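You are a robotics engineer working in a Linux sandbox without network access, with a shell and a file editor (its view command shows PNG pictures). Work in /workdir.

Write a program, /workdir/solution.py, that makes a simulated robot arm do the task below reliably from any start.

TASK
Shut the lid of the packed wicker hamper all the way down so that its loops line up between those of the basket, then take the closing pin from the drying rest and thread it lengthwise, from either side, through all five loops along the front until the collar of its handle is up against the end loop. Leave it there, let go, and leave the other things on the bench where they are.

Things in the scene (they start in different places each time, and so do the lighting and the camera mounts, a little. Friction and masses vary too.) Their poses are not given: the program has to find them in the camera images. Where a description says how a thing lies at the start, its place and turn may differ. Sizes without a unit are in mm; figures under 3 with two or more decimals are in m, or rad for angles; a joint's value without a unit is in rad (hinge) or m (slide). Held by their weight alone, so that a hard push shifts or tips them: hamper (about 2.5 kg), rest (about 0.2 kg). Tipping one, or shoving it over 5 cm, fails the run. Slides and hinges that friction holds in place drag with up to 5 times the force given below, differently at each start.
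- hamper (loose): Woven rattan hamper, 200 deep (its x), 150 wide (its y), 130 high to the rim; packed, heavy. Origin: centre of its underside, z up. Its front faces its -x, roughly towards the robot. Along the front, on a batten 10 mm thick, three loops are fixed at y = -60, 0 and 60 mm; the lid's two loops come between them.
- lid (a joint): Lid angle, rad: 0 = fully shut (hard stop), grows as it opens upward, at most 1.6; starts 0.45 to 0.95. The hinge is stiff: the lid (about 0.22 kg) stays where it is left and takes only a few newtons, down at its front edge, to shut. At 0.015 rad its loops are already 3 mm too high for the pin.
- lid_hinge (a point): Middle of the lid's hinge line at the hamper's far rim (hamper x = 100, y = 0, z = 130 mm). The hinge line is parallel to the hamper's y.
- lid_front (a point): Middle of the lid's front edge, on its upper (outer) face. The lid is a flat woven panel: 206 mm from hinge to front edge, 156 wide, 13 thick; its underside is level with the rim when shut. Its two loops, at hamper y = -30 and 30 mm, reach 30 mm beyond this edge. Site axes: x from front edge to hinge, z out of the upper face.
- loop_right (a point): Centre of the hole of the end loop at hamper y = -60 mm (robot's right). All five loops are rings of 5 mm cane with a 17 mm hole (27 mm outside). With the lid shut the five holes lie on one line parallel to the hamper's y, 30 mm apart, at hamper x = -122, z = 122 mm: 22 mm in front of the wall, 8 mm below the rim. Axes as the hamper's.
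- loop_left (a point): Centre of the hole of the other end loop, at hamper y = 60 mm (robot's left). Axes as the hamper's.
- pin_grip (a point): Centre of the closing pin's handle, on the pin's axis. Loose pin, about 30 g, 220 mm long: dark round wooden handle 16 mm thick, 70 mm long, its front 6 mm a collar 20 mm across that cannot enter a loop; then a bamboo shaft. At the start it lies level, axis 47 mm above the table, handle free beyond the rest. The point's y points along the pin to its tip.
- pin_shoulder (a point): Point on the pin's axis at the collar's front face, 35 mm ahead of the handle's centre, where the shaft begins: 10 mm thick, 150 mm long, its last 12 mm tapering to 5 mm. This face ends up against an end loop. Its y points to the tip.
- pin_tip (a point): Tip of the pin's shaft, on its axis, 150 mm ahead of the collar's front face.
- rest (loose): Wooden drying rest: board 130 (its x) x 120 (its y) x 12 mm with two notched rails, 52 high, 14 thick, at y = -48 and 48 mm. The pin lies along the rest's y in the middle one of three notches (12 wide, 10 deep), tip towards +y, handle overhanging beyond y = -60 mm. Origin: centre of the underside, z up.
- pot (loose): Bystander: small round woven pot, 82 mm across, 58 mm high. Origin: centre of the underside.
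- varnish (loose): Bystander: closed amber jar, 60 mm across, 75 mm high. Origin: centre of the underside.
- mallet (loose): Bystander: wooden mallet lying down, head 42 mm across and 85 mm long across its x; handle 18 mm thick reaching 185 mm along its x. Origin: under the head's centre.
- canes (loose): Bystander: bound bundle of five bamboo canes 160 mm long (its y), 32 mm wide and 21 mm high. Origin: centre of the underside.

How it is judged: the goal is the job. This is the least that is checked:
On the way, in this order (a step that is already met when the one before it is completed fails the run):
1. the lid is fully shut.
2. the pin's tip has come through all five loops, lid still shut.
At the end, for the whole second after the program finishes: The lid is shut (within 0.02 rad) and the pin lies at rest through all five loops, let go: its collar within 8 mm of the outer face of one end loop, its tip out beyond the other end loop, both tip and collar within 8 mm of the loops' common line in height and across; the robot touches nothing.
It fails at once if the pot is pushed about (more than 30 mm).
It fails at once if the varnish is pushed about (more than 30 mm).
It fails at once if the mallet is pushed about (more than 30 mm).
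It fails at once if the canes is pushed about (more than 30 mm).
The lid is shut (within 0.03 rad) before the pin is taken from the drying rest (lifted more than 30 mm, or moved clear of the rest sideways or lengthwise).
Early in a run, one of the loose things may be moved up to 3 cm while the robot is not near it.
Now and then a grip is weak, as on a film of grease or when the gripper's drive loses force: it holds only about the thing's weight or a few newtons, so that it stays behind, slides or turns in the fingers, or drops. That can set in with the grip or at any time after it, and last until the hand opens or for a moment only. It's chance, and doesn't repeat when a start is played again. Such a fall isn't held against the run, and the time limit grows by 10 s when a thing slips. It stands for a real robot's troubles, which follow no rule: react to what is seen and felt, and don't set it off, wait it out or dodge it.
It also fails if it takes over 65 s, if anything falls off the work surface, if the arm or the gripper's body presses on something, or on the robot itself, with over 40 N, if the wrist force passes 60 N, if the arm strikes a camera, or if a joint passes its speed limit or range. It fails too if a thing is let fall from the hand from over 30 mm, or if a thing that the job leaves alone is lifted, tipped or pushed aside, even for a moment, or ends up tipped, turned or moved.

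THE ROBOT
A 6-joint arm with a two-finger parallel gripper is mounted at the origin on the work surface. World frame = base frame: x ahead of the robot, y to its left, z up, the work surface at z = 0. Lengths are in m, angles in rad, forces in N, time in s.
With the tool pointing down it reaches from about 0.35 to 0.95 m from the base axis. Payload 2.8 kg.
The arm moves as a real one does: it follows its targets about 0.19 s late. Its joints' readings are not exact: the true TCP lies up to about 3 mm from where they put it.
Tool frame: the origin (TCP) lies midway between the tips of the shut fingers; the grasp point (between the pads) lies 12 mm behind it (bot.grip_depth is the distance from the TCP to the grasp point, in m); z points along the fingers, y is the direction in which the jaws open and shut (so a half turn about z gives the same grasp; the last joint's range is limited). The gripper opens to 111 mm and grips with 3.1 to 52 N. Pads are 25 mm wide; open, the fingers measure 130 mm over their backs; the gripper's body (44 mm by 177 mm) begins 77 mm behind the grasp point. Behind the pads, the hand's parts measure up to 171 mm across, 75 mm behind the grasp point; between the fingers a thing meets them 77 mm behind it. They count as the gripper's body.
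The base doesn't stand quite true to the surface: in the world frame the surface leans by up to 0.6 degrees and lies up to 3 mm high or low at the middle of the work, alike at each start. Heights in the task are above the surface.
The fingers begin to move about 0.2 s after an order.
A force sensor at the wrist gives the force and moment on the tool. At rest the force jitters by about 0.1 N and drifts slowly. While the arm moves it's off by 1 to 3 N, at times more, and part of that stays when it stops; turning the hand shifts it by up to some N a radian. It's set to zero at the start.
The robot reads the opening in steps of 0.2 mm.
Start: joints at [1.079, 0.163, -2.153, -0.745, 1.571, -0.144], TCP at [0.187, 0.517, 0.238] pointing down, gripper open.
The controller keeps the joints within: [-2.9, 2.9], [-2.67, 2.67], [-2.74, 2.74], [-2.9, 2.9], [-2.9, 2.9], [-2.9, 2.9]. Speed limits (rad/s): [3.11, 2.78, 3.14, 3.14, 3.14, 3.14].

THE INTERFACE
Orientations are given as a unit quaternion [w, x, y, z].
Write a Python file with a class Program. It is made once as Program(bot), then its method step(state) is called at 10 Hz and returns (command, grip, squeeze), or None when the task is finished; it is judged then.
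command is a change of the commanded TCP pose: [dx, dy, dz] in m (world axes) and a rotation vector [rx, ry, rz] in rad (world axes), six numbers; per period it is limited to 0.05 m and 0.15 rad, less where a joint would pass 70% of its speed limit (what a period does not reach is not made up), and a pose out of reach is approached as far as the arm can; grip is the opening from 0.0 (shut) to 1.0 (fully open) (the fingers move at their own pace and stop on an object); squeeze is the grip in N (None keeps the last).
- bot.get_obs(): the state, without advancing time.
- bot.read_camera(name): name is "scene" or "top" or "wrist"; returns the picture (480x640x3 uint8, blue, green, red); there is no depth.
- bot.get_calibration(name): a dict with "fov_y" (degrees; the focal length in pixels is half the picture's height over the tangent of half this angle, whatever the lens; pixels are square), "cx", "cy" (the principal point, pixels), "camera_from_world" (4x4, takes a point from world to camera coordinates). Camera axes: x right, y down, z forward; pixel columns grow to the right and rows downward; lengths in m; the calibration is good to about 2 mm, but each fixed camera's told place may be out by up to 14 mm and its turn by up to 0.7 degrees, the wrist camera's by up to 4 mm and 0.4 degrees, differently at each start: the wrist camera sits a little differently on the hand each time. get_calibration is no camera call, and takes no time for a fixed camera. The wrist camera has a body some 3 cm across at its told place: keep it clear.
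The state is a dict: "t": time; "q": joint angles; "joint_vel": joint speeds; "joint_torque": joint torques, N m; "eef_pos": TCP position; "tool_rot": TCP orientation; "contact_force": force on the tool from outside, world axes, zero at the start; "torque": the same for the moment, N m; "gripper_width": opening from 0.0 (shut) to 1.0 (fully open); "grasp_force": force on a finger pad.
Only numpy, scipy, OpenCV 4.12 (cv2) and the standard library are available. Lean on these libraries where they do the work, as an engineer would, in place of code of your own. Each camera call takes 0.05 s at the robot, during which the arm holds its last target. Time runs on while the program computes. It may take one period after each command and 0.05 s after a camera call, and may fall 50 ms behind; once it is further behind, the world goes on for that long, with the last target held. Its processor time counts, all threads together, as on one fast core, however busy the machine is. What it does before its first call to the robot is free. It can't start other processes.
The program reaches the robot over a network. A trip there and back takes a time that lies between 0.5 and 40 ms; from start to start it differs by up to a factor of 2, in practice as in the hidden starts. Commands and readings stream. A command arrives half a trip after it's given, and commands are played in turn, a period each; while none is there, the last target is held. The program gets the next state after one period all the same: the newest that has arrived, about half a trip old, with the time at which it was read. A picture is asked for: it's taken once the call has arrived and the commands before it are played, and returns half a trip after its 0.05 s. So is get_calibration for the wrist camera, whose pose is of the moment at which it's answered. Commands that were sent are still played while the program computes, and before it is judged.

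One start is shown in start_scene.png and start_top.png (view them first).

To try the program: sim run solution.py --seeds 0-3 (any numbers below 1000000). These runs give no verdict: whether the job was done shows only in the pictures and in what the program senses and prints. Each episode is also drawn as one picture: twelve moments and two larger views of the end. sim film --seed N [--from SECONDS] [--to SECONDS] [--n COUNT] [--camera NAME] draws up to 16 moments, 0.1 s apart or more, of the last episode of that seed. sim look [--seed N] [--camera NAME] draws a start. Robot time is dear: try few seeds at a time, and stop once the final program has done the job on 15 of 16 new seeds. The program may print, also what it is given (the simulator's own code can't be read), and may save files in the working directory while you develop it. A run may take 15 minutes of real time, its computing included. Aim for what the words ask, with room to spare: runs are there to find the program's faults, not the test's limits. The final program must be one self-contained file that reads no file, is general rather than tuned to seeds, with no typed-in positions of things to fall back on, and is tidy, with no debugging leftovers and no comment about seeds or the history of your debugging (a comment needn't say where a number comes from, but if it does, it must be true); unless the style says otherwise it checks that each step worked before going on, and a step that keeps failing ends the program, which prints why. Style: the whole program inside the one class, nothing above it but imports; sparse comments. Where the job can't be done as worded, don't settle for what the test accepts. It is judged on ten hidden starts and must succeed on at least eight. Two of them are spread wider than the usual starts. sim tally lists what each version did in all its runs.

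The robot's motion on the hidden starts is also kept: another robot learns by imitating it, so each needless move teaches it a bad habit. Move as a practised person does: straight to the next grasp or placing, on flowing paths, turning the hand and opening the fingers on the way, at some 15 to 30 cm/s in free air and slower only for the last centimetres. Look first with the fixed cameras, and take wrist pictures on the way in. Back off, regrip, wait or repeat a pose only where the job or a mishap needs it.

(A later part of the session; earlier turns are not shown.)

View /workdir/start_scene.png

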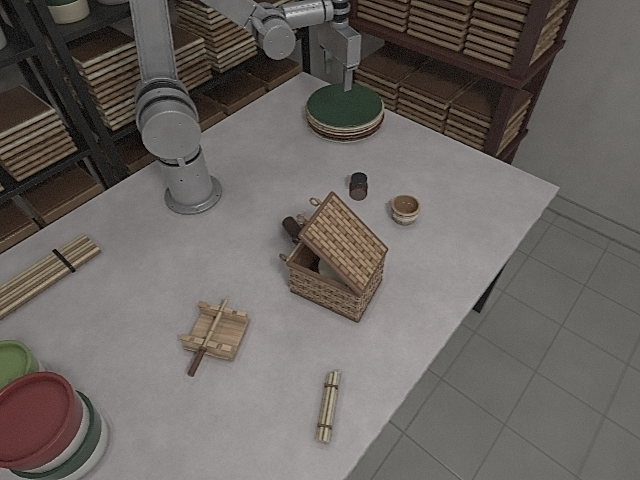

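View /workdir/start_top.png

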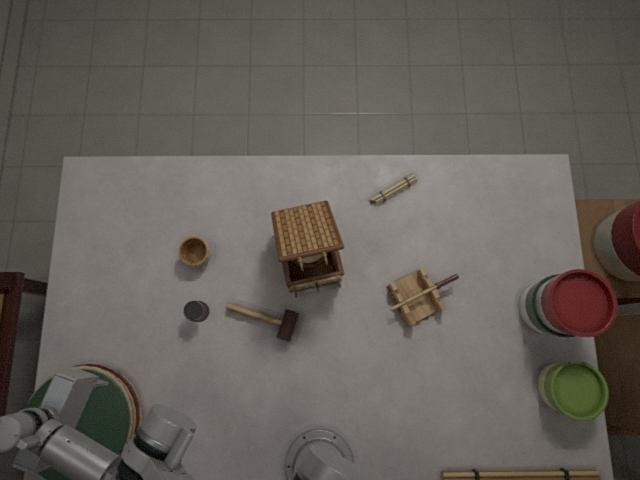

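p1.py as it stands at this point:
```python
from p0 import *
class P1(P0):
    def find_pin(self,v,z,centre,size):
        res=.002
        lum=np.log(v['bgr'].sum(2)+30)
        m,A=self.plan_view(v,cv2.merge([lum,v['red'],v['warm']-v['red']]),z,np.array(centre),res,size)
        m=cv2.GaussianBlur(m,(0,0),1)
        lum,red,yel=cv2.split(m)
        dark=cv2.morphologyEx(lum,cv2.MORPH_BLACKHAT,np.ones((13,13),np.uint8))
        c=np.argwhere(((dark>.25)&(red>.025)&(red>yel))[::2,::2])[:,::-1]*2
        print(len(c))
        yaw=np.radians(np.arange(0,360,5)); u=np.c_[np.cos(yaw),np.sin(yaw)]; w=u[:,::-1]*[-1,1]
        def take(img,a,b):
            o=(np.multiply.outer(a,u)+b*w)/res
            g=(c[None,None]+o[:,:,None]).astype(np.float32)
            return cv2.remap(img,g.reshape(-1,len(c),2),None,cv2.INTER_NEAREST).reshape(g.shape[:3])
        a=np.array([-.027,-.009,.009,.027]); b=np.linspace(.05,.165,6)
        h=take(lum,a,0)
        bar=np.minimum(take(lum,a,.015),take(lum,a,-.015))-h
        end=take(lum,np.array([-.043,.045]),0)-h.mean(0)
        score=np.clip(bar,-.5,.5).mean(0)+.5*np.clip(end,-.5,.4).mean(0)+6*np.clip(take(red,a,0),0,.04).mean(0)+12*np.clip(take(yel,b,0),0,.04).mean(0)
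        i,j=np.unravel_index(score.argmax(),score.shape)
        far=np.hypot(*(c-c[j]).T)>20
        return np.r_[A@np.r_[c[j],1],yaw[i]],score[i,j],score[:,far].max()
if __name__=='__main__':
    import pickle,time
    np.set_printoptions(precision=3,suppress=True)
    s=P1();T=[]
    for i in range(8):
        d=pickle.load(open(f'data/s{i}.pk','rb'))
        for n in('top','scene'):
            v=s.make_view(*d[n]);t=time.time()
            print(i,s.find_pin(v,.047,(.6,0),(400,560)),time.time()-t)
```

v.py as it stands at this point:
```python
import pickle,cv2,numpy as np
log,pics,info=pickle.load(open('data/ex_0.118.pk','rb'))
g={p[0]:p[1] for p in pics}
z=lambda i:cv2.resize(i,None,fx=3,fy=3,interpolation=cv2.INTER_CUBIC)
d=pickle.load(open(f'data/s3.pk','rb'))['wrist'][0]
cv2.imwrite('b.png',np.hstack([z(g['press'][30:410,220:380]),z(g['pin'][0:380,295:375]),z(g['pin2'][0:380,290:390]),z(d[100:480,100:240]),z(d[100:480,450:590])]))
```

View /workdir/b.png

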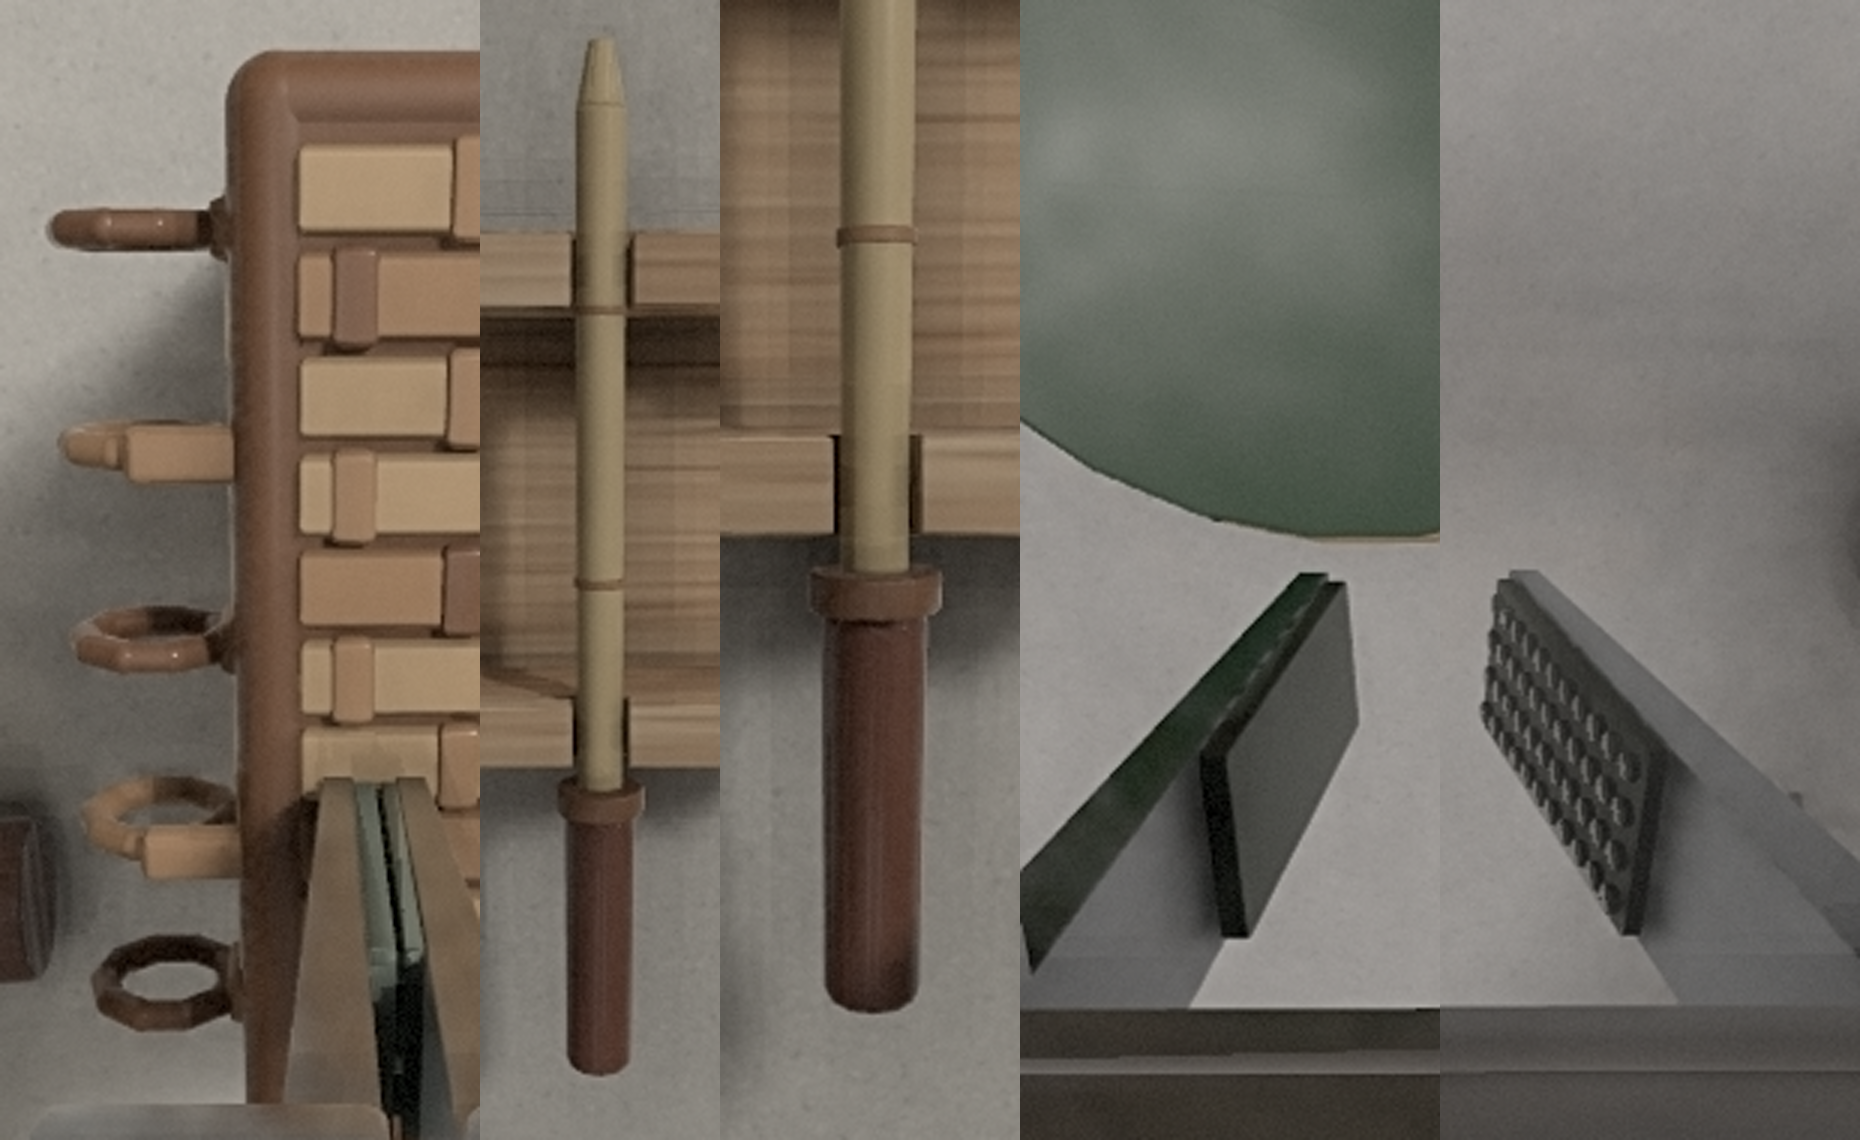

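```bash
cd /workdir; cat > vis.py <<'E'
import itertools

import cv2
import numpy as np
from scipy.optimize import least_squares
from scipy.spatial.transform import Rotation


class Program:
    """Shuts the hamper's lid, then threads the closing pin through its five loops.

    Poses are 4x4 matrices. The hand's frame has its origin at the TCP, x towards the
    wrist camera's side and z back up the fingers, so a level pin lies along its x.
    Hamper parameters: x, y, z, yaw, lid angle, lean about its x.
    Pin parameters: x, y, z of the handle's centre, yaw, pitch (tip down is positive).
    """

    FLIP = np.diag([1.0, -1.0, -1.0, 1.0])
    NODES = (0.080, 0.135)

    # ---------------------------------------------------------------- geometry

    @staticmethod
    def frame(pos=(0, 0, 0), yaw=0.0, pitch=0.0, roll=0.0):
        T = np.eye(4)
        T[:3, :3] = Rotation.from_euler("ZYX", (yaw, pitch, roll)).as_matrix()
        T[:3, 3] = pos
        return T

    @staticmethod
    def apply(T, points):
        return np.asarray(points) @ T[:3, :3].T + T[:3, 3]

    @staticmethod
    def unit(v):
        return v / np.maximum(np.linalg.norm(v, axis=-1, keepdims=True), 1e-9)

    @staticmethod
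    def corners(xs, ys, zs):
        return np.array(list(itertools.product(xs, ys, zs)))

    def hamper_frames(self, p):
        body = self.frame(p[:3], p[3], 0, p[5])
        return np.array([body, body @ self.frame((0.1, 0, 0.13), 0, p[4])])

    def pin_frames(self, p):
        return self.frame(p[:3], p[3], p[4])[None]

    # ------------------------------------------------------------------ vision

    def make_view(self, picture, calibration, camera_from_world, hidden=None):
        f = 240 / np.tan(np.radians(calibration["fov_y"]) / 2)
        K = np.array([[f, 0, calibration["cx"]], [0, f, calibration["cy"]], [0, 0, 1]])
        bgr = cv2.GaussianBlur(picture.astype(np.float32), (0, 0), 0.8)
        b, g, r = cv2.split(bgr)
        total = b + g + r + 30
        red, yellow = (r - g) / total, (g - b) / total
        grey = (red + yellow)[::8, ::8]
        grey = grey < np.percentile(grey, 50)
        red -= np.median(red[::8, ::8][grey])
        yellow -= np.median(yellow[::8, ::8][grey])
        if hidden is None:
            hidden = np.zeros((480, 640), np.uint8)
        return {"P": K @ camera_from_world[:3], "eye": np.linalg.inv(camera_from_world)[:3, 3],
                "bgr": bgr, "red": red, "yellow": yellow, "shade": np.log(total),
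                "wood": np.clip((red + yellow - 0.02) / 0.04, 0, 1), "hidden": hidden}

    @staticmethod
    def project(view, points):
        h = points @ view["P"][:, :3].T + view["P"][:, 3]
        return h[..., :2] / np.maximum(h[..., 2:], 1e-3)

    def hamper_outline(self, view, frames):
        """Silhouette samples of the hamper, built of rounded convex solids."""
        solids = [(0, self.corners((-0.097, 0.097), (-0.072, 0.072), (0.003, 0.127)), 0.003),
                  (1, self.corners((-0.1995, -0.0065), (-0.0715, 0.0715), (0.0065,)), 0.0065)]
        close = np.linalg.norm(view["eye"] - frames[1, :3, 3]) < 0.5
        if close:
            a = np.arange(10) * np.pi / 5
            ring = 0.011 * np.c_[np.cos(a), 0 * a, np.sin(a)]
            solids += [(0, ring + (-0.122, y, 0.122), 0.0025) for y in (-0.06, 0, 0.06)]
            solids += [(1, ring + (-0.222, y, -0.008), 0.0025) for y in (-0.03, 0.03)]
        samples, hulls = [], []
        for k, (part, vertices, radius) in enumerate(solids):
            T = frames[part]
            px = self.project(view, self.apply(T, vertices)).astype(np.float32)
            i = cv2.convexHull(px, returnPoints=False)[:, 0]
            j = np.roll(i, -1)
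            hulls.append((px[i], self.unit((px[j] - px[i])[:, ::-1] * (1, -1))))
            counts = np.linalg.norm(px[j] - px[i], axis=1) / (5 if k > 1 else 12 if close else 5)
            counts = np.minimum(counts, 30).astype(int)
            edge = np.repeat(np.arange(len(i)), counts)
            t = np.concatenate([(np.arange(n) + 0.5) / max(n, 1) for n in counts])
            along = (vertices[j] - vertices[i])[edge]
            points = vertices[i][edge] + t[:, None] * along
            out = self.unit(np.cross(along, points - self.apply(np.linalg.inv(T), view["eye"])))
            points = points + radius * out
            samples.append((np.full(len(t), part), points, out, np.full(len(t), k),
                            self.project(view, self.apply(T, points))))
        part, points, out, solid, px = map(np.concatenate, zip(*samples))
        keep = np.ones(len(px), bool)
        for k, (starts, normals) in enumerate(hulls):
            outside = (px @ normals.T - (starts * normals).sum(1)).max(1)
            reach = 400 * (solids[k][2] + 0.002) / np.linalg.norm(view["eye"] - frames[1, :3, 3])
            keep &= (solid == k) | (outside > reach)
        return part[keep], points[keep], out[keep], np.zeros(keep.sum(), int)

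    def pin_outline(self, view, frames):
        """Samples on the pin's flanks (kind 0), its cross edges (1) and its bamboo nodes (2)."""
        eye = self.apply(np.linalg.inv(frames[0]), view["eye"])
        x, up = np.array([1.0, 0, 0]), self.unit(eye * (0, 1, 1))
        side = np.cross(up, x)
        flanks = ([(a, 0.008) for a in np.linspace(-0.029, 0.025, 10)]
                  + [(a, 0.010) for a in (0.031, 0.033)]
                  + [(a, 0.005) for a in np.arange(0.040, 0.172, 0.006)] + [(0.179, 0.00375)])
        rows = [(a * x + s * r * side, s * side, 0) for a, r in flanks for s in (-1, 1)]
        cross = [(-0.0345, 0.007 if eye[0] > -0.035 else -0.007, -1, 0),
                 (0.035, 0.005 if eye[0] > 0.035 else 0.010, 1, 1),
                 (0.185, 0.0025 if eye[0] < 0.185 else -0.0025, 1, 0)]
        for a, r, s, kind in cross + [(a, 0.0053, 1, 2) for a in self.NODES]:
            rows += [(a * x + r * (np.cos(b) * up + np.sin(b) * side), s * x, kind)
                     for b in np.linspace(-0.3, 0.3, 5)]
        points, out, kind = map(np.array, zip(*rows))
        return np.zeros(len(rows), int), points, out, kind

    def finger_outline(self, view, frames):
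        """Samples on the outline of the two fingertips, wide open."""
        rows = []
        for a, b, out in self.FINGER_EDGES:
            for t in np.linspace(0.15, 0.85, 6):
                rows += [((np.array(a) + t * np.subtract(b, a)) * (1, s, 1), np.multiply(out, (1, s, 1)))
                         for s in (-1, 1)]
        points, out = map(np.array, zip(*rows))
        return np.zeros(len(rows), int), points, out, np.ones(len(rows), int)

    def find_edges(self, view, px, normals, kind, radius):
        """The best edge along each normal: its offset in pixels, and whether there is one."""
        t = np.arange(-radius - 4, radius + 5)
        grid = (px[:, None] + t[:, None] * normals[:, None]).astype(np.float32)
        bgr, wood, red = (cv2.remap(view[name], grid, None, cv2.INTER_LINEAR, None, cv2.BORDER_REPLICATE)
                          for name in ("bgr", "wood", "red"))
        slope = np.linalg.norm(bgr[:, 5:-3] - bgr[:, 3:-5], axis=2)
        step = np.clip(wood[:, 2:-6] - wood[:, 8:], 0, 1)
        ridge = 1000 * np.clip(red[:, 4:-4] - (red[:, :-8] + red[:, 8:]) / 2, 0, None)
        strength = np.where(kind[:, None] == 2, ridge, slope)
        t = t[4:-4]
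        score = np.sqrt(strength) * np.where(kind[:, None] == 0, 0.25 + 0.75 * step, 1)
        score *= 1 - 0.4 * (t / radius) ** 2
        peak = (strength[:, 1:-1] >= strength[:, :-2]) & (strength[:, 1:-1] > strength[:, 2:])
        k = np.argmax(score[:, 1:-1] * peak, axis=1) + 1
        i = np.arange(len(k))
        left, mid, right = strength[i, k - 1], strength[i, k], strength[i, k + 1]
        shift = 0.5 * (left - right) / np.minimum(left - 2 * mid + right, -1e-6)
        return t[k] + np.clip(shift, -1, 1), peak[i, k - 1] & (mid > 6)

    def fit(self, view, frames_of, outline, start, sigma, radii, prior=None):
        """Fits a model's outline to a picture; returns its parameters and the share that matches."""
        p = np.array(start, float)
        prior, sigma = np.array(p if prior is None else prior), np.array(sigma)
        quality = 0.0
        for radius in radii:
            frames = frames_of(p)
            part, points, out, kind = outline(view, frames)

            def pixels(frames, points):
                T = frames[part]
                return self.project(view, np.einsum("nij,nj->ni", T[:, :3, :3], points) + T[:, :3, 3])

            px = pixels(frames, points)
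            normals = self.unit(pixels(frames, points + 1e-4 * out) - px)
            u, v = np.clip(np.rint(px), 0, (639, 479)).astype(int).T
            seen = (u > 2) & (u < 637) & (v > 2) & (v < 477) & (view["hidden"][v, u] == 0)
            if seen.sum() < 12:
                return p, 0.0
            offset, found = self.find_edges(view, px, normals, kind, radius)
            use, scale = seen & found, max(radius / 8, 0.5)
            jacobian = np.array([((pixels(frames_of(p + 1e-5 * e), points) - px) * normals).sum(1) / 1e-5
                                 for e in np.eye(len(p))]).T[use] * sigma
            n = use.sum()

            def loss(z):
                rho = np.array([np.log1p(z), 1 / (1 + z), -1 / (1 + z) ** 2])
                rho[0, n:], rho[1, n:], rho[2] = z[n:], 1, 0
                return rho

            A = np.vstack([jacobian, np.eye(len(p))])
            b = np.r_[offset[use], (prior - p) / sigma]
            result = least_squares(lambda d: A @ d - b, np.zeros(len(p)), lambda d: A.copy(), loss=loss,
                                   f_scale=scale, x_scale="jac", max_nfev=12, ftol=1e-3)
            p = p + result.x * sigma
            quality = (abs(result.fun[:n]) < 1.2).sum() / seen.sum()
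            self.dbg = (px[seen], (px + normals * offset[:, None])[use], result.fun[:n], kind[use], points[use])
        return p, quality

    def fit_hamper(self, view, start, sigma, radii):
        return self.fit(view, self.hamper_frames, self.hamper_outline, start, sigma, radii)

    def fit_pin(self, view, start, sigma, radii):
        return self.fit(view, self.pin_frames, self.pin_outline, start, sigma, radii)

    @staticmethod
    def plan(view, image, z, centre, size, cell):
        """The picture laid onto the level plane at height z, and the map from its cells to the world."""
        cells = np.array(size) / cell
        A = np.array([[cell, 0, 0], [0, cell, 0], [0, 0, z], [0, 0, 1.0]])
        A[:2, 2] = np.array(centre[:2]) - cell * cells / 2
        flags = cv2.INTER_LINEAR | cv2.WARP_INVERSE_MAP
        shape = tuple(int(c) for c in cells)
        return cv2.warpPerspective(image, view["P"] @ A, shape, None, flags, cv2.BORDER_REPLICATE), A[:3]

    def find_hamper(self, top, scene):
        wood, A = self.plan(top, top["wood"], 0.13, (0.6, 0), (0.6, 1.0), 0.005)
        x, y, _ = A @ np.r_[cv2.minMaxLoc(cv2.GaussianBlur(wood, (0, 0), 12))[3], 1]
        sigma = (0.05, 0.05, 0.002, 0.3, 0.2, 0.002)
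        above, quality = max((self.fit_hamper(top, (x, y, 0, yaw, 0.7, 0), sigma, (16, 10, 5, 3))
                              for yaw in (-0.5, 0, 0.5)), key=lambda fit: fit[1])
        aside, _ = max((self.fit_hamper(scene, np.r_[above[:4], lid, 0], sigma, (24, 12, 6, 3))
                        for lid in (0.55, 0.9)), key=lambda fit: fit[1])
        return above, quality, aside, _

    def find_pin(self, view, z, centre, size, yaws):
        """Searches a level plane for a dark reddish handle with a yellow shaft ahead of it."""
        cell = 0.002
        maps, A = self.plan(view, cv2.merge([view["shade"], view["red"], view["yellow"]]), z, centre,
                            np.add(size, 0.36), cell)
        shade, red, yellow = cv2.split(cv2.GaussianBlur(maps, (0, 0), 1))
        dark = cv2.morphologyEx(shade, cv2.MORPH_BLACKHAT, np.ones((13, 13), np.uint8))
        likely = ((dark > 0.2) & (red > 0.02) & (red > yellow))[90:-90:2, 90:-90:2]
        cells = np.argwhere(likely)[:, ::-1] * 2 + 90
        if not len(cells):
            return None, 0.0
        u = np.c_[np.cos(yaws), np.sin(yaws)]

        def take(image, along, across):
            offsets = (np.multiply.outer(along, u) + across * u[:, ::-1] * (-1, 1)) / cell
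            grid = (cells + offsets[:, :, None]).astype(np.float32)
            values = cv2.remap(image, grid.reshape(-1, len(cells), 2), None, cv2.INTER_NEAREST)
            return values.reshape(grid.shape[:3])

        handle, shaft = np.linspace(-0.027, 0.027, 4), np.linspace(0.05, 0.165, 6)
        tone = take(shade, handle, 0)
        flanks = np.minimum(take(shade, handle, 0.015), take(shade, handle, -0.015)) - tone
        ends = take(shade, np.array([-0.042, 0.044]), 0) - tone.mean(0)
        bamboo = take(yellow, shaft, 0)
        score = (np.clip(flanks, -0.4, 0.4).mean(0) + 0.6 * np.clip(ends, -0.4, 0.4).mean(0)
                 + 6 * np.clip(take(red, handle, 0), 0, 0.04).mean(0) + 10 * np.clip(bamboo, 0, 0.04).mean(0)
                 + 8 * np.clip(bamboo - take(red, shaft, 0), -0.03, 0.03).mean(0))
        i, j = np.unravel_index(score.argmax(), score.shape)
        self.second = score[:, np.hypot(*(cells - cells[j]).T) > 20].max(initial=0)
        return np.r_[A @ np.r_[cells[j], 1], yaws[i], 0], score[i, j]
E
cat > t1.py <<'E'
from vis import *
import pickle,time
np.set_printoptions(precision=4,suppress=True,linewidth=170)
s=Program();T=[]
def draw(im,z=2):
    im=cv2.resize(im,None,fx=z,fy=z,interpolation=cv2.INTER_CUBIC)
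    for p in s.dbg[0]: cv2.circle(im,tuple(np.round(p*z+(z-1)/2).astype(int)),1,(0,255,0),-1)
    for p in s.dbg[1]: cv2.circle(im,tuple(np.round(p*z+(z-1)/2).astype(int)),1,(0,0,255),-1)
    return im
if __name__=='__main__':
  for i in range(8):
    d=pickle.load(open(f'data/s{i}.pk','rb'))
    t=time.time();top,sc=(s.make_view(*d[n],d[n][1]['camera_from_world']) for n in ('top','scene'))
    r=s.find_hamper(top,sc);print(i,*r,time.time()-t)
    t=time.time();print('   ',s.find_pin(top,.047,(.6,0),(.7,1.2),np.radians(np.arange(0,360,5))),s.second,time.time()-t)
    for n,v,p in (('top',top,r[0]),('scene',sc,r[2])):
        s.fit_hamper(v,p,(0.05, 0.05, 0.002, 0.3, 0.2, 0.002),(3,));im=draw(d[n][0])
        c=(s.dbg[0].mean(0)*2).astype(int);T.append(im[c[1]-190:c[1]+190,c[0]-190:c[0]+190])
  cv2.imwrite('a.png',np.vstack([np.hstack(T[i:i+4]) for i in range(0,16,4)]))
E
OMP_NUM_THREADS=1 python3 t1.py
```

View /workdir/a.png

```text
0 [ 0.6     0.0986  0.0004 -0.3079  0.8461  0.0001] 0.875 [ 0.575   0.1061  0.0011 -0.2148  0.9422 -0.0002] 0.7540983606557377 0.08570647239685059
    (array([ 0.586 , -0.236 ,  0.047 ,  2.0944,  0.    ]), np.float32(1.3014468)) 1.112204 0.06631612777709961
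1 [ 0.6188  0.1149  0.0003 -0.2574  0.719   0.    ] 0.8333333333333334 [ 0.5995  0.116  -0.0002 -0.2386  0.8236  0.0001] 0.8412698412698413 0.08519458770751953
    (array([ 0.502 , -0.364 ,  0.047 ,  1.3963,  0.    ]), np.float32(1.4798179)) 1.1973766 0.045546770095825195
2 [ 0.5812  0.1228  0.0005  0.0648  0.738  -0.0001] 0.8260869565217391 [ 0.5829  0.1268  0.0002  0.044   0.4953 -0.    ] 0.7931034482758621 0.08269166946411133
    (array([ 0.57  , -0.408 ,  0.047 ,  1.9199,  0.    ]), np.float32(1.4333462)) 1.1357551 0.033579349517822266
3 [ 0.5997  0.1084  0.0005  0.2826  0.7493 -0.0001] 0.7021276595744681 [ 0.6202  0.0868  0.0013  0.2751  0.5961 -0.0001] 0.7627118644067796 0.07871031761169434
    (array([ 0.486 , -0.408 ,  0.047 ,  1.5708,  0.    ]), np.float32(1.5006726)) 1.2783383 0.040908098220825195
4 [ 0.597   0.0251  0.     -0.2885  0.7243  0.0001] 0.8125 [ 0.594   0.022   0.0021 -0.2347  0.8427 -0.0005] 0.84375 0.07042980194091797
    (array([ 0.514 , -0.384 ,  0.047 ,  1.9199,  0.    ]), np.float32(1.5142257)) 1.1789486 0.0316619873046875
5 [ 0.5663  0.0839  0.0004 -0.1075  0.6854 -0.0001] 0.851063829787234 [ 0.568   0.0763  0.0015 -0.1188  0.5607 -0.    ] 0.6885245901639344 0.06542801856994629
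    (array([ 0.514 , -0.376 ,  0.047 ,  0.8727,  0.    ]), np.float32(1.4051683)) 1.1801215 0.05369734764099121
6 [ 0.5704  0.1774 -0.0003 -0.0685  0.9253  0.0002] 0.86 [ 0.5765  0.1758  0.0009 -0.0644  0.9762 -0.0002] 0.847457627118644 0.07348823547363281
    (array([ 0.482 , -0.248 ,  0.047 ,  1.7453,  0.    ]), np.float32(1.4101247)) 1.0156009 0.027445554733276367
7 [ 0.5798  0.0513  0.0003 -0.1445  0.7453 -0.0001] 0.75 [ 0.5749  0.0601  0.001  -0.1662  0.7077 -0.0001] 0.8387096774193549 0.1040654182434082
    (array([ 0.498 , -0.428 ,  0.047 ,  2.0071,  0.    ]), np.float32(1.4229122)) 1.1233437 0.04296755790710449
```

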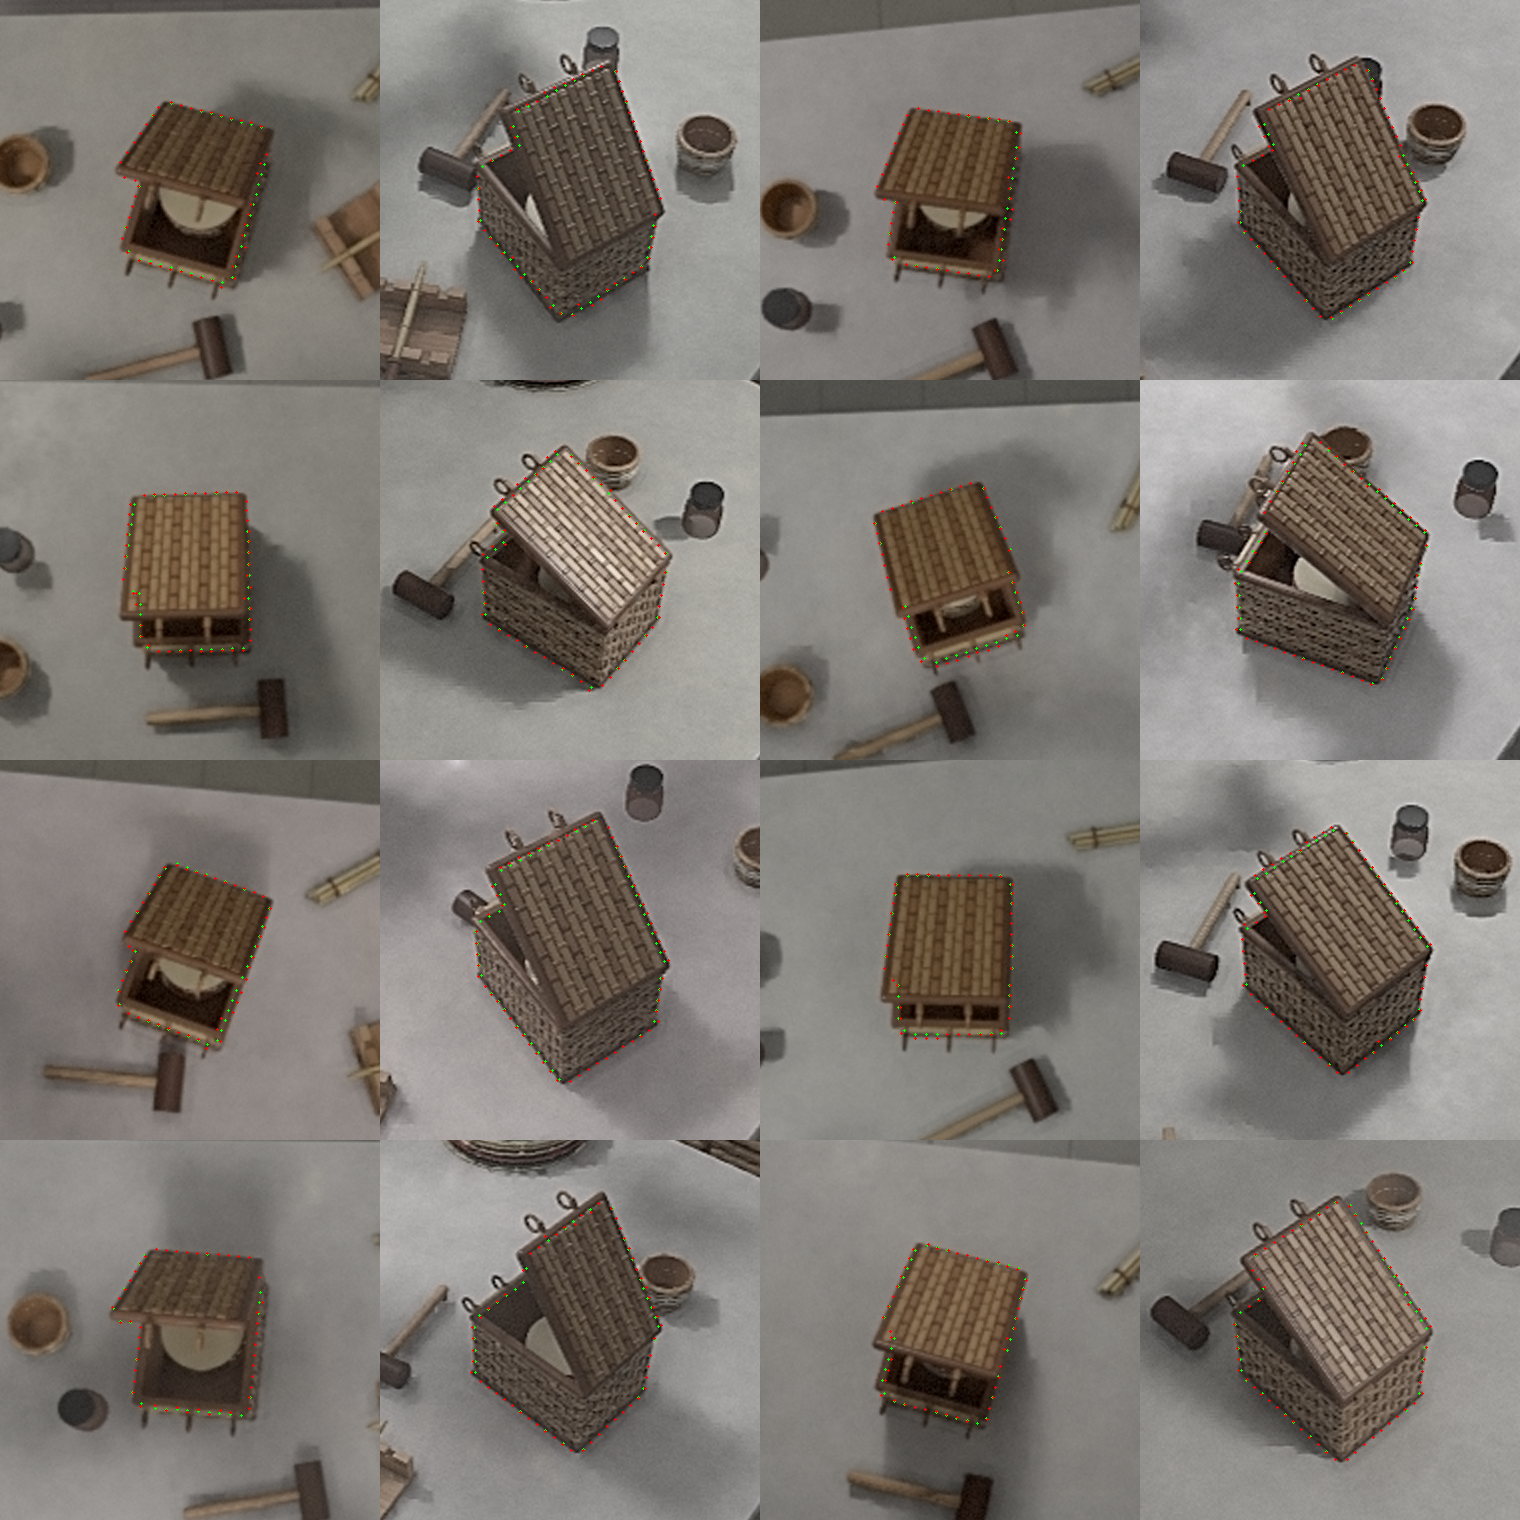

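```bash
cd /workdir; cat > t2.py <<'E'
from t1 import *
d=pickle.load(open(f'data/s3.pk','rb'))
def hand(st):
    M=np.eye(4); M[:3,:3]=Rotation.from_quat(st['tool_rot'],scalar_first=True).as_matrix(); M[:3,3]=st['eef_pos']; return M@s.FLIP
cal=d['wrist'][1]; C=cal['camera_from_world']@hand(d['st']); v=s.make_view(d['wrist'][0],cal,C)
def bp(u,w,ax,val):
    r=np.linalg.solve(v['P'][:,:3],[u,w,1]); return (v['eye']+r*(val-v['eye'][ax])/r[ax])*1000
for p in [(193,290.7),(202.4,290.7),(473,290),(482.4,290),(207.7,293.7),(212.4,339.7),(463.3,338)]: print(p,bp(*p,2,0))
x=bp(193,290.7,2,0)[0]/1000
for p in [(99.7,391.4),(589.7,391.4)]: print(p,bp(*p,0,x))
x=bp(212.4,339.7,2,0)[0]/1000
for p in [(175.7,412),(511,411)]: print(p,bp(*p,0,x))
E
python3 t2.py
```

```text
(193, 290.7) [ 9.0996 64.4508  0.    ]
(202.4, 290.7) [ 9.0995 60.3827  0.    ]
(473, 290) [  9.426  -56.7335   0.    ]
(482.4, 290) [  9.426  -60.8023   0.    ]
(207.7, 293.7) [ 7.695  58.2018 -0.    ]
(212.4, 339.7) [-14.6579  57.8861   0.    ]
(463.3, 338) [-13.8113 -54.7698   0.    ]
(99.7, 391.4) [ 9.0996 68.2524 68.8825]
(589.7, 391.4) [  9.0996 -63.9955  68.909 ]
(175.7, 412) [-14.6579  57.634   47.6602]
(511, 411) [-14.6579 -55.4203  47.1898]
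```

```bash
cd /workdir; python3 - <<'E'
s=open('vis.py').read()
s=s.replace('''    NODES = (0.080, 0.135)
''','''    NODES = (0.080, 0.135)
    # Edges of the left fingertip when wide open: from, to, outward direction.
    FINGER_EDGES = (((0.0123, 0.0585, 0), (0.0123, 0.0626, 0), (0, 0, -1)),
                    ((0.0123, 0.0626, 0), (0.0123, 0.0645, 0.037), (0, 1, 0)),
                    ((0.011, 0.0563, 0), (-0.011, 0.0563, 0), (0, -1, 0)),
                    ((-0.011, 0.0563, 0), (-0.011, 0.0563, 0.04), (0, -1, 0)))
''')
s=s.replace("self.corners((-0.097, 0.097), (-0.072, 0.072), (0.003, 0.127)), 0.003)","self.corners((-0.098, 0.098), (-0.073, 0.073), (0.004, 0.126)), 0.004)")
s+='''
    def wrist_view(self, picture, hand, opening):
        """A wrist picture taken with the hand at the given pose, the gripper masked out."""
        view = self.make_view(picture, self.lens, self.mount)
        for side in (-1, 1):
            for ys, zs, x in (((0, 0.012), (-0.002, 0.075), 0.014), ((-0.001, 0.038), (0.067, 0.08), 0.016)):
                part = self.corners((-x, x), side * (opening / 2 + np.array(ys)), zs)
                hull = cv2.convexHull(self.project(view, part).astype(np.int32))
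                cv2.fillConvexPoly(view["hidden"], hull, 1)
        view["hidden"][int(self.project(view, np.array([0.022, 0, 0.088]))[1]):] = 1
        return self.seen_from(view, hand)

    def seen_from(self, view, pose):
        return {**view, "P": view["P"] @ np.linalg.inv(pose), "eye": self.apply(pose, view["eye"])}
'''
open('vis.py','w').write(s)
E
cat > t2.py <<'E'
from t1 import *
def hand(st):
    M=np.eye(4); M[:3,:3]=Rotation.from_quat(st['tool_rot'],scalar_first=True).as_matrix(); M[:3,3]=st['eef_pos']; return M@s.FLIP
def calib(im,cal,C):
    v=s.make_view(im,cal,C)
    return max((s.fit(v,lambda p:s.frame(p)[None],s.finger_outline,(x,0,0),(.004,)*3,(14,6,3)) for x in (-.002,.002)),key=lambda f:f[1]),v
if __name__=='__main__':
  O=[]
  for i in range(8):
    d=pickle.load(open(f'data/s{i}.pk','rb'));cal=d['wrist'][1]
    (p,q),v=calib(d['wrist'][0],cal,cal['camera_from_world']@hand(d['st']));print(p*1000,q,np.std(s.dbg[2]));O.append(p)
  print(np.mean(O,0)*1000)
  log,pics,info=pickle.load(open('data/ex_0.118.pk','rb'))
  s.lens=info['cal'];C=info['mount']@s.FLIP
  (p,q),v=calib(pics[0][1],s.lens,C);s.mount=C@s.frame(p);print(p,q)
  h=np.r_[info['h'][:2],0,info['h'][2:],0];T=[]
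  pin=np.r_[info['pin'],0]
  for k,(tag,im,a,b) in enumerate(pics):
    if k<5: continue
    out=[]
    for lag in (0,.025,.05):
      w=np.clip(1-lag/(b['t']-a['t']),0,1);A,B=hand(a),hand(b);M=B.copy();M[:3,3]=A[:3,3]*(1-w)+B[:3,3]*w
      M[:3,:3]=Rotation.from_matrix([A[:3,:3],B[:3,:3]]).mean([1-w,w]).as_matrix()
      t=time.time();v=s.wrist_view(im,M,b['gripper_width']*.111)
      if k<20:
        if k>=14:h[4]=0
        r=s.fit_hamper(v,h,(.02,.02,.003,.1,.1 if k<14 else .02,.01),(40,20,10,5,3))
      elif k>=23:
        f=s.find_pin(v,.047,pin,(.16,.16),pin[3]+np.radians(np.arange(-20,21,2.5)))
        r=s.fit_pin(v,f[0],(.005,.005,.004,.05,.01),(10,5,3))
      else: continue
      print(k,tag,lag,*r,round(time.time()-t,3))
    if k in (6,9,12,13,14,16,23,25,29):
        im=im.copy();im[v['hidden']>0]//=2;T.append(draw(im,1))
  cv2.imwrite('a.png',np.vstack([np.hstack(T[i:i+3]) for i in range(0,9,3)]))
E
OMP_NUM_THREADS=1 python3 t2.py
```

View /workdir/a.png

```text
[-4.1966 -2.4927 -0.7925] 0.4583333333333333 0.5681011976238481
[-3.8636 -2.0918 -0.3776] 0.6666666666666666 0.6525245407043827
[-1.0594 -1.0574  0.7635] 0.6666666666666666 1.2088650065036803
[-3.0459  1.4924  0.2563] 0.5625 0.7410956661235127
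[-1.4081 -1.1074 -4.111 ] 0.7916666666666666 0.7769658204499201
[ 1.4851 -2.1618 -2.9648] 0.6666666666666666 0.8288750106105588
[-1.894  -2.1595  2.1782] 0.7916666666666666 1.18422027977583
[-1.8089 -0.2076 -0.0143] 0.6666666666666666 1.1051009544492192
[-1.9739 -1.2232 -0.6328]
[-0.0011 -0.0011  0.0008] 0.6666666666666666
5 in 0 [0.5892 0.126  0.0004 0.0573 0.4985 0.    ] 0.9347826086956522 0.02
5 in 0.025 [ 0.5821  0.1292 -0.0004  0.0518  0.4985 -0.0004] 0.9347826086956522 0.018
5 in 0.05 [ 0.575   0.1324 -0.0012  0.0462  0.4985 -0.0008] 0.9347826086956522 0.02
6 in 0 [0.6079 0.1186 0.0012 0.055  0.5332 0.0006] 0.875 0.024
6 in 0.025 [0.6015 0.122  0.0009 0.0502 0.5286 0.0003] 0.875 0.024
6 in 0.05 [ 0.5953  0.1251  0.0002  0.0456  0.5006 -0.0021] 0.8695652173913043 0.025
7 in 0 [0.6106 0.1205 0.0014 0.0583 0.498  0.0043] 0.8275862068965517 0.027
7 in 0.025 [0.6064 0.123  0.0006 0.0525 0.4897 0.0016] 0.7931034482758621 0.023
7 in 0.05 [0.6013 0.1259 0.0009 0.0483 0.4999 0.0017] 0.7333333333333333 0.022
8 in 0 [0.6022 0.124  0.0054 0.0528 0.6005 0.0058] 0.9148936170212766 0.024
8 in 0.025 [0.5999 0.1255 0.0053 0.0506 0.5991 0.0057] 0.9148936170212766 0.027
8 in 0.05 [0.5976 0.1269 0.0053 0.0488 0.5943 0.0053] 0.9148936170212766 0.024
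9 still 0 [0.5983 0.127  0.0061 0.0472 0.4913 0.0052] 0.8269230769230769 0.025
9 still 0.025 [0.5983 0.127  0.0061 0.047  0.4913 0.0054] 0.8269230769230769 0.023
9 still 0.05 [0.5983 0.1271 0.0061 0.0471 0.4913 0.0054] 0.8269230769230769 0.026
10 in2 0 [0.5989 0.1251 0.0065 0.0496 0.495  0.0018] 0.8823529411764706 0.027
10 in2 0.025 [0.5993 0.1263 0.0069 0.0507 0.3958 0.0015] 0.6896551724137931 0.022
10 in2 0.05 [0.5977 0.1266 0.0051 0.0498 0.603  0.0061] 0.875 0.024
11 in2 0 [0.594  0.1203 0.0118 0.0452 0.5403 0.0012] 0.6557377049180327 0.026
11 in2 0.025 [ 0.594   0.1243  0.0131  0.045   0.5013 -0.0028] 0.6111111111111112 0.023
11 in2 0.05 [0.5962 0.1272 0.008  0.0489 0.5739 0.004 ] 0.603448275862069 0.026
12 in2 0 [0.5979 0.1175 0.0039 0.0456 0.4813 0.0042] 0.8023255813953488 0.027
12 in2 0.025 [0.5977 0.1219 0.0053 0.0458 0.4834 0.006 ] 0.7931034482758621 0.024
12 in2 0.05 [0.5976 0.1262 0.0067 0.0462 0.4833 0.0058] 0.7816091954022989 0.023
13 still2 0 [ 0.5962  0.124   0.0084  0.0472  0.5068 -0.0157] 0.672 0.028
13 still2 0.025 [ 0.5962  0.124   0.0084  0.0473  0.5066 -0.0158] 0.672 0.029
13 still2 0.05 [ 0.5962  0.1241  0.0084  0.047   0.5067 -0.0154] 0.672 0.025
14 press 0 [ 0.5969  0.1268  0.0038  0.0627  0.0307 -0.0039] 0.5701754385964912 0.027
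14 press 0.025 [ 0.5968  0.1267  0.0037  0.0624  0.0307 -0.0039] 0.5526315789473685 0.028
14 press 0.05 [ 0.5969  0.1268  0.0037  0.0626  0.0309 -0.004 ] 0.5614035087719298 0.034
15 above 0 [ 0.5959  0.1259  0.0065  0.0471  0.0298 -0.0057] 0.5859375 0.032
15 above 0.025 [ 0.5959  0.1262  0.0069  0.0459  0.0248 -0.0031] 0.6015625 0.03
15 above 0.05 [ 0.5959  0.1259  0.0066  0.047   0.0294 -0.0054] 0.59375 0.035
16 above2 0 [ 0.596   0.1265  0.0094  0.0432  0.0086 -0.    ] 0.6875 0.03
16 above2 0.025 [ 0.596   0.1264  0.0094  0.0433  0.0085 -0.0001] 0.6875 0.029
16 above2 0.05 [ 0.596   0.1264  0.0094  0.0434  0.0084 -0.0002] 0.6964285714285714 0.034
17 topin 0 [ 0.5963  0.125   0.0095  0.0451  0.0074 -0.0002] 0.7232142857142857 0.031
17 topin 0.025 [ 0.5962  0.1257  0.0095  0.0444  0.0073 -0.0004] 0.7232142857142857 0.03
17 topin 0.05 [ 0.5961  0.1264  0.0096  0.0437  0.0072 -0.0004] 0.7232142857142857 0.036
18 topin 0 [ 0.5967  0.1192  0.0095  0.0479  0.005  -0.0003] 0.7394957983193278 0.034
18 topin 0.025 [0.5964 0.1227 0.0094 0.045  0.0058 0.002 ] 0.7563025210084033 0.035
18 topin 0.05 [0.5961 0.1259 0.0093 0.0427 0.0066 0.0022] 0.7647058823529411 0.032
19 topin 0 [0.5962 0.1138 0.0025 0.0412 0.0343 0.0007] 0.8117647058823529 0.03
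19 topin 0.025 [0.5962 0.1187 0.0031 0.0373 0.035  0.0004] 0.8117647058823529 0.029
19 topin 0.05 [ 0.5962  0.1236  0.0037  0.0334  0.0358 -0.0001] 0.8117647058823529 0.034
23 topin 0 [ 0.5645 -0.4006  0.0478  1.9312  0.0041] 0.8977272727272727 0.021
23 topin 0.025 [ 0.5646 -0.3984  0.0453  1.9291  0.0012] 0.7386363636363636 0.021
23 topin 0.05 [ 0.5631 -0.3914  0.0487  1.9255  0.0033] 0.875 0.021
24 topin 0 [ 0.5672 -0.4043  0.0367  1.9281  0.0018] 0.7368421052631579 0.018
24 topin 0.025 [ 0.5672 -0.403   0.0444  1.9269 -0.0001] 0.6947368421052632 0.017
24 topin 0.05 [ 0.5667 -0.3997  0.0379  1.925   0.0015] 0.7368421052631579 0.017
25 pin 0 [ 0.5667 -0.3989  0.038   1.9253 -0.    ] 0.7157894736842105 0.018
25 pin 0.025 [ 0.5667 -0.3989  0.038   1.9253 -0.0001] 0.7157894736842105 0.017
25 pin 0.05 [ 0.5667 -0.3989  0.0381  1.9253 -0.0001] 0.7157894736842105 0.016
26 topin2 0 [ 0.5666 -0.3994  0.0365  1.925   0.0031] 0.7368421052631579 0.019
26 topin2 0.025 [ 0.5666 -0.3991  0.0373  1.925   0.0024] 0.7368421052631579 0.018
26 topin2 0.05 [ 0.5667 -0.3988  0.0381  1.925   0.0022] 0.7368421052631579 0.016
27 topin2 0 [ 0.5648 -0.3945  0.0458  1.9257  0.0072] 0.9318181818181818 0.016
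27 topin2 0.025 [ 0.5643 -0.3927  0.0485  1.9262  0.007 ] 0.9318181818181818 0.016
27 topin2 0.05 [ 0.5668 -0.3995  0.0454  1.9251 -0.0009] 0.6888888888888889 0.018
28 topin2 0 [ 0.5657 -0.3959  0.0425  1.9257 -0.0006] 0.8076923076923077 0.022
28 topin2 0.025 [ 0.5672 -0.3998  0.0437  1.9244 -0.0017] 0.7125 0.021
28 topin2 0.05 [ 0.5669 -0.3986  0.0439  1.9249 -0.0037] 0.7125 0.017
29 pin2 0 [ 0.5668 -0.3977  0.044   1.9245 -0.004 ] 0.7910447761194029 0.018
29 pin2 0.025 [ 0.5668 -0.3977  0.044   1.9245 -0.004 ] 0.7910447761194029 0.016
29 pin2 0.05 [ 0.5668 -0.3977  0.044   1.9245 -0.004 ] 0.7910447761194029 0.016
```

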